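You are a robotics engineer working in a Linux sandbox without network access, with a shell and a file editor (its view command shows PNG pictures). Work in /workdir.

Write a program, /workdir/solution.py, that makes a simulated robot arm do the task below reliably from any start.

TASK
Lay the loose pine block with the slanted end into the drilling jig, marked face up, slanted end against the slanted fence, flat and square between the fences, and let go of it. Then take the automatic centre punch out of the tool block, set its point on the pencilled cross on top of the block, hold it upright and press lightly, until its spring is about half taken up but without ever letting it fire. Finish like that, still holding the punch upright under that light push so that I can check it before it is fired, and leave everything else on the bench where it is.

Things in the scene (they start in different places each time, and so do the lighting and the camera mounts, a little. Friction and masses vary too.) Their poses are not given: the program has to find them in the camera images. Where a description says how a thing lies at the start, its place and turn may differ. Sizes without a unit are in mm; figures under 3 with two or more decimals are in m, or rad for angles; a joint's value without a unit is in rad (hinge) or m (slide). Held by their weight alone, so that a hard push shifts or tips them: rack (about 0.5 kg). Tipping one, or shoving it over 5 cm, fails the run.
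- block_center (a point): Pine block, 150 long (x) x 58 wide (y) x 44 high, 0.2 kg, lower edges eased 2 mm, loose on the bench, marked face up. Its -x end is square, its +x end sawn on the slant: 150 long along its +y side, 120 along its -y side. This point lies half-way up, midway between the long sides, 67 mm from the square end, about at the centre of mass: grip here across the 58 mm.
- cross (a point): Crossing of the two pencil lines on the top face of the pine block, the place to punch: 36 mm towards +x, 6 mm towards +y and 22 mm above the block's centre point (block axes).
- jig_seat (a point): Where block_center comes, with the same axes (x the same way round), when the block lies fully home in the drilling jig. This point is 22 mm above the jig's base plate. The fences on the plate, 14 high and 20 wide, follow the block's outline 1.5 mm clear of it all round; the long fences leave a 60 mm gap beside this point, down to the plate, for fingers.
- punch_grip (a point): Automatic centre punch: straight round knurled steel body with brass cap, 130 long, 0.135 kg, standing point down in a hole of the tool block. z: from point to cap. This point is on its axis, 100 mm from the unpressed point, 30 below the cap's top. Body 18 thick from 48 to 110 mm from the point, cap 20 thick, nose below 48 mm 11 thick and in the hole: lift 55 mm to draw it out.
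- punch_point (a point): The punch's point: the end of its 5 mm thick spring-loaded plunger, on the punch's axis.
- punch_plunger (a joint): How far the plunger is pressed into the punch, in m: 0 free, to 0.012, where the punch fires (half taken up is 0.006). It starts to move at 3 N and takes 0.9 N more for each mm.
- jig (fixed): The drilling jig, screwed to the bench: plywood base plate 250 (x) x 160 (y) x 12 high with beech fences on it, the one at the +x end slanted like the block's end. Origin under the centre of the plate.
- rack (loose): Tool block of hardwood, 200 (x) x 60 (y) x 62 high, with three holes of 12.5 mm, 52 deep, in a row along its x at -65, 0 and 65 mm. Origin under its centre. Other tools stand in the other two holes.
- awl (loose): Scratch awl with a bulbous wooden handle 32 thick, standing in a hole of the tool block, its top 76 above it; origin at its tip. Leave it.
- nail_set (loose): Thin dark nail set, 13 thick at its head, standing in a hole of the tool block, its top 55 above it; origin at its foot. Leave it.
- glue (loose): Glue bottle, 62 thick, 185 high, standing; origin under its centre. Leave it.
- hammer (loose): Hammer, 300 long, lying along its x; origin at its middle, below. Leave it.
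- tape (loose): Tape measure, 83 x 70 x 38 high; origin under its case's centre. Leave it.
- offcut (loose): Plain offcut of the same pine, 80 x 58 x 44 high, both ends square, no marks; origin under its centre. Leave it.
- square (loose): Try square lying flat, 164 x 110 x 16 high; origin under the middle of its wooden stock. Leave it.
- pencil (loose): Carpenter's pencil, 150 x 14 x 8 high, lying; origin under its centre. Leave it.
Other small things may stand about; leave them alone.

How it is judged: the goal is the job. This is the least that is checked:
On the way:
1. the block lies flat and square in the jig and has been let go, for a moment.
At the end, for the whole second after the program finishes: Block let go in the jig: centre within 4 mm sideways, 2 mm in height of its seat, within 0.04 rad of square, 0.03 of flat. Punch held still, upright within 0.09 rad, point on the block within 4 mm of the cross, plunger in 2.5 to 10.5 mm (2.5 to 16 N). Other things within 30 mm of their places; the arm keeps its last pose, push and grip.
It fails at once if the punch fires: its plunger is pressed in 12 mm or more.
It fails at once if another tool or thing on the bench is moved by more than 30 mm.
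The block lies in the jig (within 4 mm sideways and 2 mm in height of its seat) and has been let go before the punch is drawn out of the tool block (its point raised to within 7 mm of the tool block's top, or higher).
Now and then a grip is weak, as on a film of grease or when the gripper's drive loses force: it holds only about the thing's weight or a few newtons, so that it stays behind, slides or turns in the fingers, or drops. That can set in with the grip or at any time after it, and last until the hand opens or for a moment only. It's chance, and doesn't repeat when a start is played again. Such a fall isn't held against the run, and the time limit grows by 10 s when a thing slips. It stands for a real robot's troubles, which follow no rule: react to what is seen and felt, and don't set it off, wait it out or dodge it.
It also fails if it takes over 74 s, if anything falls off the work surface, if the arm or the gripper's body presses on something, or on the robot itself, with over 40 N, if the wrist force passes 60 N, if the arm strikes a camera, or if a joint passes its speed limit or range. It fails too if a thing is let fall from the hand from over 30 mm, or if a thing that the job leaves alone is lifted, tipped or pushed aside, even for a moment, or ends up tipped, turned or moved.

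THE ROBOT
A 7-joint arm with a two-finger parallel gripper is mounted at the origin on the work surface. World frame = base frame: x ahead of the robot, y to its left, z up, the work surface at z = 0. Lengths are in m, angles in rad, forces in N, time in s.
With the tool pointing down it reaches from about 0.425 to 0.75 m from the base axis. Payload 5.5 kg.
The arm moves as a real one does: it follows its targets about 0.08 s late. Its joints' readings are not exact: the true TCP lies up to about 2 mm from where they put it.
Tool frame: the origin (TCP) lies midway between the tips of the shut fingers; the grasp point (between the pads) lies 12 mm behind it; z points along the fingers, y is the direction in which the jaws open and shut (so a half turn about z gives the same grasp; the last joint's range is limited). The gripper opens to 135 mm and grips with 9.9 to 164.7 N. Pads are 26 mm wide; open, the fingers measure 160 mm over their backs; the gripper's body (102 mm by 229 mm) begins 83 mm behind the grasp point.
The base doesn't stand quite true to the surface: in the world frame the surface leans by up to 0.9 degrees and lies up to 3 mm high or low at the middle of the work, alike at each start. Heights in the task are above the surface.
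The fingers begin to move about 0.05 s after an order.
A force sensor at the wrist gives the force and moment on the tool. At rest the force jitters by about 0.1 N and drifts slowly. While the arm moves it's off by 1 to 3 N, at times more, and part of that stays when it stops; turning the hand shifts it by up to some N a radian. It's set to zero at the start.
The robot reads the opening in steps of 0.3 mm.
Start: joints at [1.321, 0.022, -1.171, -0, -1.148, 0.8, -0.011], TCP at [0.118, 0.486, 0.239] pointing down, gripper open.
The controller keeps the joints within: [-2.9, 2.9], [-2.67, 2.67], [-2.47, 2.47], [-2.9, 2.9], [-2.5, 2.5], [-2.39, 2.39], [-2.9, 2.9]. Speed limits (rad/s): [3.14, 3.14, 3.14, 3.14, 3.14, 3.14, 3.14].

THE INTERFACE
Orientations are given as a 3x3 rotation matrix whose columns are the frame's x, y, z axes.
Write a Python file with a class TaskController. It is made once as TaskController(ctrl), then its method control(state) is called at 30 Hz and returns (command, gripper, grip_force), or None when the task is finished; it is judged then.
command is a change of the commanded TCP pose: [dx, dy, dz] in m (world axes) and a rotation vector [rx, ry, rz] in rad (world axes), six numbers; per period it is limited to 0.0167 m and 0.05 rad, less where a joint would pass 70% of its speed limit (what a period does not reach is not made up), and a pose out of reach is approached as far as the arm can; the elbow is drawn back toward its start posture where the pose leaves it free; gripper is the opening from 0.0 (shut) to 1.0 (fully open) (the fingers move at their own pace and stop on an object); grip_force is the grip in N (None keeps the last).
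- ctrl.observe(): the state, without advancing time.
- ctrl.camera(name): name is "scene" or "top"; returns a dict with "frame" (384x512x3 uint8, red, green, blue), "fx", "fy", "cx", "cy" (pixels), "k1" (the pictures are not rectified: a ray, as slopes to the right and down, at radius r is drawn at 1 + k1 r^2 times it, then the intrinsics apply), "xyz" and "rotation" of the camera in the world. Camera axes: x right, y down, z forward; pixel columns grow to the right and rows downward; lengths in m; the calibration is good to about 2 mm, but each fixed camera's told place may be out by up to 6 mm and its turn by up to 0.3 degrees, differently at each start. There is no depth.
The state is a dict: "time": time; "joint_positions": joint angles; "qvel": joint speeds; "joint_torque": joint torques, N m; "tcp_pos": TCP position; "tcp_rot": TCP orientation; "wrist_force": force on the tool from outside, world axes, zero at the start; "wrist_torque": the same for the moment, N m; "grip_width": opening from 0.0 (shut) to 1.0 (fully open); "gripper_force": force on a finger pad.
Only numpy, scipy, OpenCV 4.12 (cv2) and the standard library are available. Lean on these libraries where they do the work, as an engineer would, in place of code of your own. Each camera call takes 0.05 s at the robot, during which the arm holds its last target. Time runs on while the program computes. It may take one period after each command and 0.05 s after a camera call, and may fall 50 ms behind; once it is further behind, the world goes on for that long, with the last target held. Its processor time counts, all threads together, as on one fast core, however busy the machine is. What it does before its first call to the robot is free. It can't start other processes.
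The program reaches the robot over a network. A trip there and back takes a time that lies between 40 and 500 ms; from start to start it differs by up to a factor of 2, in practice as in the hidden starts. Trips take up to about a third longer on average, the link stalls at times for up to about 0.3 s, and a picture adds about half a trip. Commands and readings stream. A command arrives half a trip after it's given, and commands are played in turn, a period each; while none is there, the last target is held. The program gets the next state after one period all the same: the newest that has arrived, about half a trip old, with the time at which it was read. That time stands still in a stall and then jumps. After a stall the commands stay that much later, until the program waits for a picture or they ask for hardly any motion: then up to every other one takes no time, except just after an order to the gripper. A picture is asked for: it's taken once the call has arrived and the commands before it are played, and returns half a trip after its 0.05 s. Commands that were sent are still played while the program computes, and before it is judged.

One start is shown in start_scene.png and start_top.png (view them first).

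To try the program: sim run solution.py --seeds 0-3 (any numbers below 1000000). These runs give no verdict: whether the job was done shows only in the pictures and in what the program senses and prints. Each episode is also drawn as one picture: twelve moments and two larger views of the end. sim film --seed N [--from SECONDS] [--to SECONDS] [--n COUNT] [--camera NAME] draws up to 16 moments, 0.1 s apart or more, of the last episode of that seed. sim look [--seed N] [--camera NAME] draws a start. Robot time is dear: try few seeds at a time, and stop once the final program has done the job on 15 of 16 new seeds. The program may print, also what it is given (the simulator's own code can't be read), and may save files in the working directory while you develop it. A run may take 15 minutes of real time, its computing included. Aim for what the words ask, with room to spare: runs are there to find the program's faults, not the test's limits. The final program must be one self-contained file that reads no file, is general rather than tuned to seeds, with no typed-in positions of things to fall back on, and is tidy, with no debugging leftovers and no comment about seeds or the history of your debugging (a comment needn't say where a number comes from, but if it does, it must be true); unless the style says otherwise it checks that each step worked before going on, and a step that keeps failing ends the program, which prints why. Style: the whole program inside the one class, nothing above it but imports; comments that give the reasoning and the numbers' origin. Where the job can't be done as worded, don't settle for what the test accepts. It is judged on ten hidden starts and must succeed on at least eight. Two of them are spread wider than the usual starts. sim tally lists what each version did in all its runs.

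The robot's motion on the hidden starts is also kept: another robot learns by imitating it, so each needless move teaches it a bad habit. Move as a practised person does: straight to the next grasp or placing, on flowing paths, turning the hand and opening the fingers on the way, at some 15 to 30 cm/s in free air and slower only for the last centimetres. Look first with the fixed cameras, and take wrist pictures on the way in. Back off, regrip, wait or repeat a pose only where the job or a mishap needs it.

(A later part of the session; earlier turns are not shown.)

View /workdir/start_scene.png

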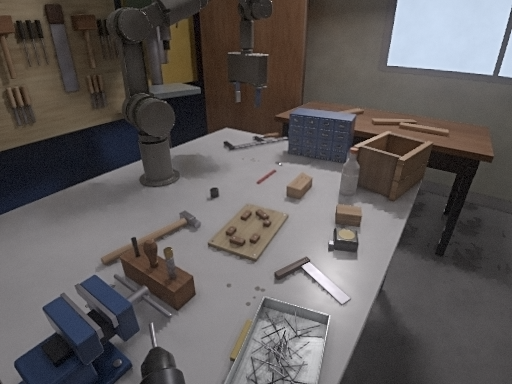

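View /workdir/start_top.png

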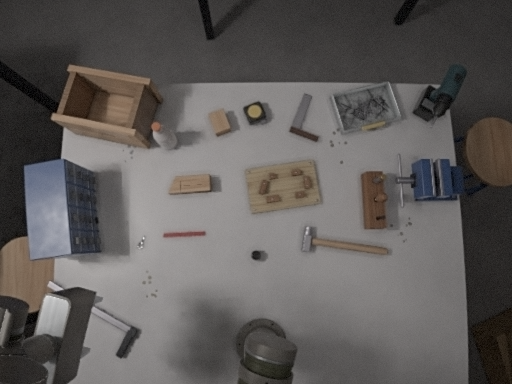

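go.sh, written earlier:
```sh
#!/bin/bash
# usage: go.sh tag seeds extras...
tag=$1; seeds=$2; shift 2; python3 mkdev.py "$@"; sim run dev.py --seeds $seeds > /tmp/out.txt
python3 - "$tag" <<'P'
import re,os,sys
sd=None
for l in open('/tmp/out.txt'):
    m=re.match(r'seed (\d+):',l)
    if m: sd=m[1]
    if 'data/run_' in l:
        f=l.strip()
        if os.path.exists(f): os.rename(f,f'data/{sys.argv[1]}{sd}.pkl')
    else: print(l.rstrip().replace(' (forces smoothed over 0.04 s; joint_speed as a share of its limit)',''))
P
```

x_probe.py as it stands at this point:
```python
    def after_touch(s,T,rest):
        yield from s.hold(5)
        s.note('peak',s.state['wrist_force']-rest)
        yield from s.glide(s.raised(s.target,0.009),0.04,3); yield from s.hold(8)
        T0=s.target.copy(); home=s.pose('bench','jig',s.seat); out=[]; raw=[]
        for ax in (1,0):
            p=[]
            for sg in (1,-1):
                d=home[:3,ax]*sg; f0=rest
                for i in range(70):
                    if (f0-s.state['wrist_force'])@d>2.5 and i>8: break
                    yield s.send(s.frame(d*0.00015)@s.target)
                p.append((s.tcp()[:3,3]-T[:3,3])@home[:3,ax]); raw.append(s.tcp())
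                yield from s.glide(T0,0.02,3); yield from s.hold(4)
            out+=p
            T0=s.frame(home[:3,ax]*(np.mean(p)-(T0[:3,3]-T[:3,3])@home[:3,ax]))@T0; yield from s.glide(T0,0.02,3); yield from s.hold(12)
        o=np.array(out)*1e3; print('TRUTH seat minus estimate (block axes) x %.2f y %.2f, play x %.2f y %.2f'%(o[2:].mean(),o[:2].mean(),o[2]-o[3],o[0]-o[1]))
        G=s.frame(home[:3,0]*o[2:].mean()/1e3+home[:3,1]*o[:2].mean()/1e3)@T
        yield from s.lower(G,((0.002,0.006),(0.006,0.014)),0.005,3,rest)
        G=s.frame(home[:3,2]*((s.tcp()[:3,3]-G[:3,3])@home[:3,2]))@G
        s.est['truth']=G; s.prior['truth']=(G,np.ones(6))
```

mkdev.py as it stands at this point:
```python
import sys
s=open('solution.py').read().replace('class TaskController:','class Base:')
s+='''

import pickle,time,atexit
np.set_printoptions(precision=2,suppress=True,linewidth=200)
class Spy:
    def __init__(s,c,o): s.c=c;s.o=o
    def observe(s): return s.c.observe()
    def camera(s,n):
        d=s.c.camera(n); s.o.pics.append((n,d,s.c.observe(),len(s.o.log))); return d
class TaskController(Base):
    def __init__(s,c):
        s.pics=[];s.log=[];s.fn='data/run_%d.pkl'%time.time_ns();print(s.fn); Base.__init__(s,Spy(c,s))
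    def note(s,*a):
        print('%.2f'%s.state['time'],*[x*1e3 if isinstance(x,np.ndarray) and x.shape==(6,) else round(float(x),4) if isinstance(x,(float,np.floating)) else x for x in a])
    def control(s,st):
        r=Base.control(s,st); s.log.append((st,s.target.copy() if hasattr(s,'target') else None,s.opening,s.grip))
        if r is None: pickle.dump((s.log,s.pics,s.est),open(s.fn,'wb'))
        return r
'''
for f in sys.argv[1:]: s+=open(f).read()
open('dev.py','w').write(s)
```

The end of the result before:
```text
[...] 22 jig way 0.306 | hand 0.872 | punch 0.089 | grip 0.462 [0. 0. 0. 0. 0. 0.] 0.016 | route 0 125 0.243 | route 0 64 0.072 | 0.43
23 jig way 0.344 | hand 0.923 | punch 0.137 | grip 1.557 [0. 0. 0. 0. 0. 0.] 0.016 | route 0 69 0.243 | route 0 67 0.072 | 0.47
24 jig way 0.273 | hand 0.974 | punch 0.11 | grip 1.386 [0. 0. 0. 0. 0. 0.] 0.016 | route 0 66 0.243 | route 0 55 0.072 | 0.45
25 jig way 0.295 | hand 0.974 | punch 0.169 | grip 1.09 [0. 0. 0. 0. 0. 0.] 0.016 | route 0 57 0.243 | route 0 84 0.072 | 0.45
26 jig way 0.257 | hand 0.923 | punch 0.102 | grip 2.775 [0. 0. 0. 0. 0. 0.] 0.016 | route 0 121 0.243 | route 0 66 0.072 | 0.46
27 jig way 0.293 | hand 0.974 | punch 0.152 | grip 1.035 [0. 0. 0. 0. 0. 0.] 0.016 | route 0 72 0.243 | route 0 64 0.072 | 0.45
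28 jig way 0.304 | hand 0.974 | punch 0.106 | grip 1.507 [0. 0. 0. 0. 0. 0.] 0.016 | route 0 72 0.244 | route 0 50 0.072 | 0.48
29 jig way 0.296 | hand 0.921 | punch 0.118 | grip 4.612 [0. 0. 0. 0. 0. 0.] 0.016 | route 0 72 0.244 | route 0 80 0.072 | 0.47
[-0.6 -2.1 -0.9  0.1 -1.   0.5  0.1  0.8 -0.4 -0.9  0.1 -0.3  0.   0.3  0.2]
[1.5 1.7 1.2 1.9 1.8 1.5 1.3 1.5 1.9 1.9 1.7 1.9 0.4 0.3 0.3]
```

```bash
cd /workdir; sed -i "s/s.pose('bench','jig',s.seat)/s.pose('bench','jig',s.frame(s.SEAT))/; s/yield from s.lower(G,((0.002,0.006),(0.006,0.014)),0.005,3,rest)/yield from s.lower(G,((0.002,0.006),(0.006,0.014)),0.005,3)/; /s.est\['truth'\]/d" x_probe.py; cat >> x_probe.py <<'E'
        s.extra['truth']=G
E
sed -i "s/s.pics=\[\];/s.extra={};s.pics=[];/; s/(s.log,s.pics,s.est)/(s.log,s.pics,dict(s.est,**s.extra))/" mkdev.py
cat > x_cap.py <<'E'
    def choose_punch_grip(s):
        s.extra['rackgrip']=Base.choose_punch_grip(s); return s.extra['rackgrip']
    def draw_punch(s):
        if not hasattr(s,'_cap'):
            s._cap=1; T=s.target
            yield from s.close_on(0.018); yield from s.glide(s.raised(T,0.02),0.05); yield from s.hold(12); s.note('CAP held',s.state['wrist_force'],s.width()*1e3)
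            for w in (0.0186,0.0192,0.021):
                s.opening=w; yield from s.hold(18); s.note('CAP open',s.state['wrist_force'],s.width()*1e3,s.state['gripper_force'])
            s.opening=0.04; yield from s.hold(8); yield from s.glide(T,0.05); yield from s.hold(6)
        yield from Base.draw_punch(s)
E
./go.sh g 8 x_probe.py x_slip.py x_cap.py;  ./go.sh g 9-12 x_probe.py x_slip.py
```

```text
seed 8: ran (36.62 s, 1.01 s of it while the program computed)
  peaks: {'wrist_N': 19.15, 'joint_speed': 0.3}
  printed:
    0.29 jig way 0.1848
    0.29 hand 0.9737
    0.29 punch 0.083
    0.29 grip 5.8797 [   0.      0.      7.98 -300.      0.      0.  ] 0.016
    0.29 route 0 137 0.2435
    5.67 GRIP CHANGE 0.0 78.7826
    5.71 GRIP CHANGE 0.6405 73.7806
    5.74 GRIP CHANGE 0.4988 68.1532
    5.78 GRIP CHANGE 30.1336 62.5259
    6.82 closed 0.0625 29.7274 [-2.21  3.41  8.25]
    Block: it is not between the fingers
    7.01 route 0 74 0.13
    10.02 astray fit 1.4909 [ 531.95 -432.67   -2.29 -190.1    -8.22  -19.16]
    10.02 astray [ -446.03    -4.48   -15.07    20.83   -26.45 -1940.76]
    10.02 grip 4.8787 [   0.      0.      5.36 -200.      0.      0.  ] 0.022
    10.02 route 0 72 0.13
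    13.00 GRIP CHANGE 0.0 78.7826
    13.03 GRIP CHANGE 0.0 75.0311
    13.07 GRIP CHANGE 0.2582 68.1532
    13.08 GRIP CHANGE 0.2984 65.0269
    13.12 GRIP CHANGE 29.5991 60.0249
    14.16 closed 0.06 30.2838 [-1.97  2.89 12.37]
    14.34 hand 0.9583
    14.34 held [-2.04  0.    0.79  0.    1.8  -0.  ]
    14.34 route 0 78 0.078
    17.37 hand 0.9286
    17.37 after hand [-0.33 -0.12  0.24  0.47  0.47 -0.03]
    17.37 slip? held 0.3879 0.429 [-6.   2.5 -0. ]
    18.34 seat True 0.0185 [ -0.41  -0.41 -17.38   0.8   -1.17  -1.21] [-1196.12 -7748.62  8311.19 -1694.95   116.37   -61.46]
    18.34 contact [ 49.77 -31.32]
    18.83 seat True 0.0234 [ -2.    -2.65 -16.22   0.5   -0.01  -1.77] [  360.23 -4416.17  8977.92  -734.58  -191.34   -62.58]
    18.83 contact [ 54.75 -17.14]
    20.17 seat True 0.0126 [ -0.21   0.23 -11.92   1.34  -1.52   0.05] [ -450.32   952.03 13476.02    82.41   407.49     6.18]
    20.17 contact [-4.06 25.61]
    20.52 seat True 0.0179 [  0.11   1.42 -11.73   1.96   0.29   0.06] [-1477.83   107.22 14227.21   -28.53   741.5    -38.79]
    20.52 contact [ 5.32 27.33]
    Block: it did not come down on the jig's plate as expected
    21.18 route 0 53 0.13
    23.48 astray fit 1.3096 [ 451.62   13.55   10.76 1735.75  -41.08  -70.84]
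    23.48 astray [  0.72  -2.18  -0.47 -35.75 -12.07   3.9 ]
    23.48 route 0 83 0.154
    26.77 GRIP CHANGE 0.0 78.7826
    26.80 GRIP CHANGE 0.0 75.0311
    26.84 GRIP CHANGE 0.0 68.1532
    27.10 closed 0.0178 60.8882 [-0.29  0.63 -0.79]
    28.11 CAP held [-0.35  0.74 -1.5 ] 17.8199
    28.71 CAP open [-0.44  0.7  -1.47] 18.7578 2.8934
    29.31 CAP open [-0.38  0.44 -1.37] 19.383 1.2526
    29.90 CAP open [-0.56  0.21 -0.06] 20.9462 0.0
    31.27 closed 0.0178 60.4512 [ 2.59 -1.95 -1.68]
    31.27 route 0 53 0.169
    33.27 hand 0.7895
    33.27 slip? punch 0.496 0.5372 [-2. 16. 30.]
    33.27 after punch [-0.33 -0.11  0.87 -0.21 -1.09  0.82]
    34.68 press True [-0.25  0.01  4.25  0.36 -2.   -0.21] [-1.11  0.43  7.39]
    35.01 end [-0.32 -0.    6.17  0.41 -2.11 -0.24] 8.834
    35.19 hand 0.6757
    35.19 slip? punch 0.4598 0.4841 [-2. 16. 30.]
    35.19 after punch [ 0.59  0.1  -0.03  0.66 -0.4   0.67]
    35.19 final [   0.13   -0.74   -6.9    27.95  -23.63 2077.13]
seed 8 drawn, picture: /workdir/pics/film_38_8.png
1 run
seed 9: stopped at 9.74 s: the program stopped with an error, or used up its computing time (9.74 s, 0.48 s of it while the program computed)
  peaks: {'wrist_N': 3.83, 'joint_speed': 0.31}
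  printed:
    Traceback (most recent call last):
      File "/workdir/dev.py", line 895, in control
        r=Base.control(s,st); s.log.append((st,s.target.copy() if hasattr(s,'target') else None,s.opening,s.grip))
      File "/workdir/dev.py", line 54, in control
        return next(self.script), self.opening / self.OPENING, self.grip
               ~~~~^^^^^^^^^^^^^
      File "/workdir/dev.py", line 69, in job
        yield from self.lay_block()
      File "/workdir/dev.py", line 76, in lay_block
        yield from self.seat_block()
      File "/workdir/dev.py", line 137, in seat_block
        yield from self.after_touch(self.seated(error), self.rest[:3])
      File "/workdir/dev.py", line 901, in after_touch
        yield from s.glide(s.raised(s.target,0.009),0.04,3); yield from s.hold(8)
                   ~~~~~~~^^^^^^^^^^^^^^^^^^^^^^^^^^^^^^^^^
    TypeError: Base.glide() takes 3 positional arguments but 4 were given
    0.23 jig way 0.3215
    0.23 hand 0.9744
    0.23 punch 0.105
    0.23 grip 2.7373 [0. 0. 0. 0. 0. 0.] 0.016
    0.23 route 0 117 0.2433
    4.78 GRIP CHANGE 0.0 77.5321
    4.81 GRIP CHANGE 0.0 72.53
    4.84 GRIP CHANGE 0.0 66.5901
    4.88 GRIP CHANGE 0.0 60.0249
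    4.91 closed 0.0578 29.9837 [-1.22  0.12  1.07]
    5.05 hand 0.9531
    5.05 held [ 0.74  0.   -0.16  0.   -0.8  -0.  ]
    5.05 route 0 60 0.072
    5.05 GRIP CHANGE 29.9814 57.8365
    5.15 GRIP CHANGE 23.4963 57.8365
    7.42 hand 0.9286
    7.42 after hand [-0.04  0.89  0.86 -0.03  0.5  -0.08]
    7.42 slip? held 0.4123 0.4407 [  -3.    5. -160.]
    9.55 seat True 0.0012 [-0.13 -0.01 -0.99  0.37 -2.09  0.19] [-707.99  -81.79 3683.32   15.6   274.54  -38.82]
    9.72 peak [-1.31 -0.19  4.13]
seed 10: stopped at 27.07 s: the program stopped with an error, or used up its computing time (27.07 s, 0.91 s of it while the program computed)
  peaks: {'wrist_N': 26.63, 'joint_speed': 0.63}
  printed:
    Traceback (most recent call last):
      File "/workdir/dev.py", line 895, in control
        r=Base.control(s,st); s.log.append((st,s.target.copy() if hasattr(s,'target') else None,s.opening,s.grip))
      File "/workdir/dev.py", line 54, in control
        return next(self.script), self.opening / self.OPENING, self.grip
               ~~~~^^^^^^^^^^^^^
      File "/workdir/dev.py", line 69, in job
        yield from self.lay_block()
      File "/workdir/dev.py", line 76, in lay_block
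        yield from self.seat_block()
      File "/workdir/dev.py", line 137, in seat_block
        yield from self.after_touch(self.seated(error), self.rest[:3])
      File "/workdir/dev.py", line 901, in after_touch
        yield from s.glide(s.raised(s.target,0.009),0.04,3); yield from s.hold(8)
                   ~~~~~~~^^^^^^^^^^^^^^^^^^^^^^^^^^^^^^^^^
    TypeError: Base.glide() takes 3 positional arguments but 4 were given
    0.21 jig way 0.2601
    0.21 hand 0.9744
    0.21 punch 0.14
    0.21 grip 0.4513 [0. 0. 0. 0. 0. 0.] 0.016
    0.21 route 0 73 0.2432
    3.39 GRIP CHANGE 0.0 79.7205
    3.43 GRIP CHANGE 0.0 73.7806
    3.46 GRIP CHANGE 0.0 69.4037
    3.49 GRIP CHANGE 0.0 63.4638
    3.53 closed 0.0578 29.9877 [-1.52 -0.33  2.42]
    3.77 hand 0.8372
    3.77 held [ 0.26  0.   -0.7   0.    1.46  0.  ]
    3.77 route 0 59 0.083
    3.77 GRIP CHANGE 29.9989 57.8365
    5.69 GRIP CHANGE 22.6464 57.8365
    5.78 GRIP CHANGE 30.0 57.8365
    6.33 hand 0.9825
    6.33 after hand [-0.31 -0.65  0.6   0.14 -0.15 -0.64]
    6.33 slip? held 0.485 0.5161 [ 0.   7.5 80. ]
    7.85 seat True 0.0047 [ 0.37 -0.95 -4.56 -3.69 -0.15 -0.23] [-5731.29  1691.81 15667.76   522.4   1078.6      9.72]
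    Block: it did not come down on the jig's plate as expected
    8.03 route 0 77 0.154
    10.89 astray fit 1.2483 [ 673.59   55.55    7.17 1368.62   24.2  -140.11]
    10.89 astray [   0.66   -3.61   -5.23 -114.7    20.16   16.69]
    10.89 grip 1.2145 [0. 0. 0. 0. 0. 0.] 0.016
    10.89 route 0 75 0.154
    13.83 GRIP CHANGE 0.0 76.2816
    13.87 GRIP CHANGE 0.0 70.9669
    13.90 GRIP CHANGE 0.0 65.0269
    13.93 GRIP CHANGE 21.7958 60.3375
    13.96 GRIP CHANGE 29.5455 60.0249
    15.10 closed 0.06 29.9964 [-2.59 -2.08 15.5 ]
    15.23 hand 0.9483
    15.23 held [ 0.03  0.   -0.12  0.    1.16  0.  ]
    15.23 route 0 20 0.0661
    16.04 hand 0.9286
    16.04 after hand [-0.09 -0.07  0.3  -0.63  0.26 -0.11]
    16.04 slip? held 0.4381 0.5015 [  3.   0. 120.]
    17.70 seat True 0.0068 [-0.11 -0.57 -5.71  1.16 -1.69 -0.1 ] [-296.72 2604.45 8047.11  405.75  337.33   -9.81]
    Block: it did not come down on the jig's plate as expected
    17.84 route 0 77 0.154
    20.67 astray fit 1.2207 [ 661.84   57.79   20.83 1343.25  -11.64  379.91]
    20.67 astray [ -0.19   5.72   7.5  335.73 -16.31 -15.15]
    20.67 grip 1.2001 [0. 0. 0. 0. 0. 0.] 0.022
    20.67 route 0 72 0.1555
    23.58 closed 0.0585 29.6644 [-0.1   2.49  6.57]
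    23.72 hand 0.8814
    23.72 held [-1.27 -0.   -1.44  0.    4.99 -0.  ]
    23.72 route 0 26 0.0772
    24.72 hand 0.9138
    24.72 after hand [ 0.35  0.66  0.48  1.7  -0.59  0.11]
    24.72 slip? held 0.5273 0.5496 [ 3.  0. 80.]
    26.88 seat True 0.0032 [-0.43 -0.63 -2.96  1.41 -0.66  1.79] [ 2104.67 -2310.58  3374.89  -449.1   -579.31   203.16]
    27.05 peak [ 2.73 -4.46 10.73]
seed 11: stopped at 14.07 s: the program stopped with an error, or used up its computing time (14.07 s, 0.55 s of it while the program computed)
  peaks: {'wrist_N': 11.74, 'joint_speed': 0.29}
  printed:
    Traceback (most recent call last):
      File "/workdir/dev.py", line 895, in control
        r=Base.control(s,st); s.log.append((st,s.target.copy() if hasattr(s,'target') else None,s.opening,s.grip))
      File "/workdir/dev.py", line 54, in control
        return next(self.script), self.opening / self.OPENING, self.grip
               ~~~~^^^^^^^^^^^^^
      File "/workdir/dev.py", line 69, in job
        yield from self.lay_block()
      File "/workdir/dev.py", line 76, in lay_block
        yield from self.seat_block()
      File "/workdir/dev.py", line 137, in seat_block
        yield from self.after_touch(self.seated(error), self.rest[:3])
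      File "/workdir/dev.py", line 901, in after_touch
        yield from s.glide(s.raised(s.target,0.009),0.04,3); yield from s.hold(8)
                   ~~~~~~~^^^^^^^^^^^^^^^^^^^^^^^^^^^^^^^^^
    TypeError: Base.glide() takes 3 positional arguments but 4 were given
    0.23 jig way 0.2675
    0.23 hand 0.9231
    0.23 punch 0.094
    0.23 grip 4.6722 [0. 0. 0. 0. 0. 0.] 0.016
    0.23 route 0 134 0.2439
    5.49 GRIP CHANGE 0.0 78.7826
    5.53 GRIP CHANGE 0.0 73.7806
    5.56 GRIP CHANGE 0.0 68.1532
    5.59 GRIP CHANGE 0.0 61.9006
    5.62 closed 0.0578 30.064 [-2.37 -0.9  -0.53]
    5.92 hand 0.9365
    5.92 held [-1.11  0.   -0.18 -0.    0.05  0.  ]
    5.92 route 0 82 0.072
    5.92 GRIP CHANGE 29.9441 57.8365
    8.90 hand 0.9111
    8.90 after hand [ 0.15 -0.53  0.83  0.99  0.22 -0.27]
    8.90 slip? held 0.5151 0.5316 [ -6.    2.5 120. ]
    9.88 seat True 0.0145 [ -0.76  -0.03 -14.     0.68  -1.63  -2.31] [ -567.54 -1984.32  9423.92  -247.45   -29.12   153.34]
    9.88 contact [37.74 -6.81]
    11.48 seat True 0.0131 [ -0.16  -0.97 -12.44   2.21  -0.98  -1.89] [ -956.67 -5782.5   8948.78 -1127.11    64.94   319.71]
    11.48 contact [54.28 -4.04]
    13.88 seat True 0.0019 [-0.19 -0.96 -1.77 -0.2  -1.62 -0.09] [-149.39 1665.56 3753.69  173.55  284.73  -31.44]
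    14.05 peak [-1.89  3.89 10.63]
seed 12: stopped at 29.56 s: the program stopped with an error, or used up its computing time (29.56 s, 0.97 s of it while the program computed)
  peaks: {'wrist_N': 25.5, 'joint_speed': 0.39}
  printed:
    Traceback (most recent call last):
      File "/workdir/dev.py", line 895, in control
        r=Base.control(s,st); s.log.append((st,s.target.copy() if hasattr(s,'target') else None,s.opening,s.grip))
      File "/workdir/dev.py", line 54, in control
        return next(self.script), self.opening / self.OPENING, self.grip
               ~~~~^^^^^^^^^^^^^
      File "/workdir/dev.py", line 69, in job
        yield from self.lay_block()
      File "/workdir/dev.py", line 76, in lay_block
        yield from self.seat_block()
      File "/workdir/dev.py", line 137, in seat_block
        yield from self.after_touch(self.seated(error), self.rest[:3])
      File "/workdir/dev.py", line 901, in after_touch
        yield from s.glide(s.raised(s.target,0.009),0.04,3); yield from s.hold(8)
                   ~~~~~~~^^^^^^^^^^^^^^^^^^^^^^^^^^^^^^^^^
    TypeError: Base.glide() takes 3 positional arguments but 4 were given
    0.23 jig way 0.2615
    0.23 hand 0.8974
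    0.23 punch 0.11
    0.23 grip 5.4987 [   0.      0.      7.98 -300.      0.      0.  ] 0.016
    0.23 route 0 68 0.2428
    3.29 GRIP CHANGE 0.0 79.7205
    3.33 GRIP CHANGE 0.0 75.0311
    3.36 GRIP CHANGE 0.4355 69.4037
    3.39 GRIP CHANGE 0.346 63.4638
    3.42 GRIP CHANGE 29.2121 62.2133
    4.50 closed 0.0622 30.1503 [ 1.15 -0.8  12.57]
    Block: it is not between the fingers
    4.63 route 0 77 0.13
    7.75 astray fit 1.4063 [  508.61   462.05     1.45 -2950.98     0.15   -61.66]
    7.75 astray [ 283.75  184.05  -10.53  -51.44  -51.71 1961.86]
    7.75 grip 4.3638 [   0.      0.      5.36 -200.      0.      0.  ] 0.016
    7.75 route 0 75 0.13
    10.61 GRIP CHANGE 0.0 80.6584
    10.63 GRIP CHANGE 0.0038 77.5321
    10.68 GRIP CHANGE 0.3061 69.4037
    10.71 GRIP CHANGE 0.3019 65.0269
    10.75 GRIP CHANGE 29.3053 61.588
    11.98 closed 0.0616 30.0672 [-1.16 -0.23 12.71]
    12.10 hand 0.8333
    12.10 held [-0.24  0.    0.32  0.   -1.89  0.  ]
    12.10 route 0 73 0.072
    14.97 hand 0.8
    14.97 after hand [-0.07  0.58  0.71 -0.24 -0.16  0.09]
    14.97 slip? held 0.3703 0.4166 [  0.  20. -80.]
    15.88 seat True 0.0149 [  0.3    0.35 -14.46  -0.73  -1.02   0.03] [ 115.48 -793.07 8672.47 -257.64  182.81   31.26]
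    15.88 contact [-6.19 26.22]
    17.19 seat True 0.0139 [  0.42   0.64 -13.52   0.12  -0.1    1.35] [  488.48 -1128.3  11331.16  -394.24   264.33    42.87]
    17.19 contact [-11.07  35.6 ]
    18.49 seat True 0.0135 [  0.41   0.21 -13.13   1.1   -0.44   0.41] [-4366.7   1210.91 14308.89    83.85   935.95   -24.56]
    18.49 contact [ -9.19 -15.82]
    19.02 seat True 0.0191 [ -0.04   2.41 -12.86   0.15  -0.01  -0.02] [-6093.84  2260.55 26125.59   364.76  1319.57   -18.1 ]
    19.02 contact [ -2.59 -10.26]
    Block: it did not come down on the jig's plate as expected
    19.47 route 0 65 0.13
    22.01 astray fit 1.267 [ 640.32  149.6    14.3  1388.25  -96.32 -138.15]
    22.01 astray [   1.16   -3.46    0.42 -111.06  -67.9     6.55]
    22.01 grip 1.2101 [0. 0. 0. 0. 0. 0.] 0.022
    22.01 route 0 63 0.13
    24.48 GRIP CHANGE 0.0 80.6584
    24.52 GRIP CHANGE 0.0 76.5942
    24.62 closed 0.0591 31.4436 [ 4.75 -1.16  1.89]
    24.74 hand 0.8667
    24.74 held [-0.74  0.   -1.07 -0.    2.49  0.  ]
    24.74 route 0 16 0.0731
    25.60 hand 0.8085
    25.60 after hand [ 0.03 -0.21  0.   -0.38 -0.13  0.18]
    25.60 slip? held 0.4125 0.4769 [  -3.    -2.5 -120. ]
    27.14 seat True 0.0167 [  0.38   0.44 -11.58  -1.55  -1.34  -0.74] [ -694.76 -1582.96  8415.18   -54.12   278.24    28.97]
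    27.14 contact [45.36 22.43]
    29.38 seat True 0.0029 [-0.02  1.7  -2.53  1.28 -2.35 -0.07] [-3498.59   718.11  4302.04   365.56   751.54   -46.14]
    29.53 peak [-6.07  0.57  5.8 ]
seed 9 drawn, picture: /workdir/pics/film_42_9.png
seed 10 drawn, picture: /workdir/pics/film_42_10.png
seed 11 drawn, picture: /workdir/pics/film_42_11.png
seed 12 drawn, picture: /workdir/pics/film_42_12.png
4 run
```

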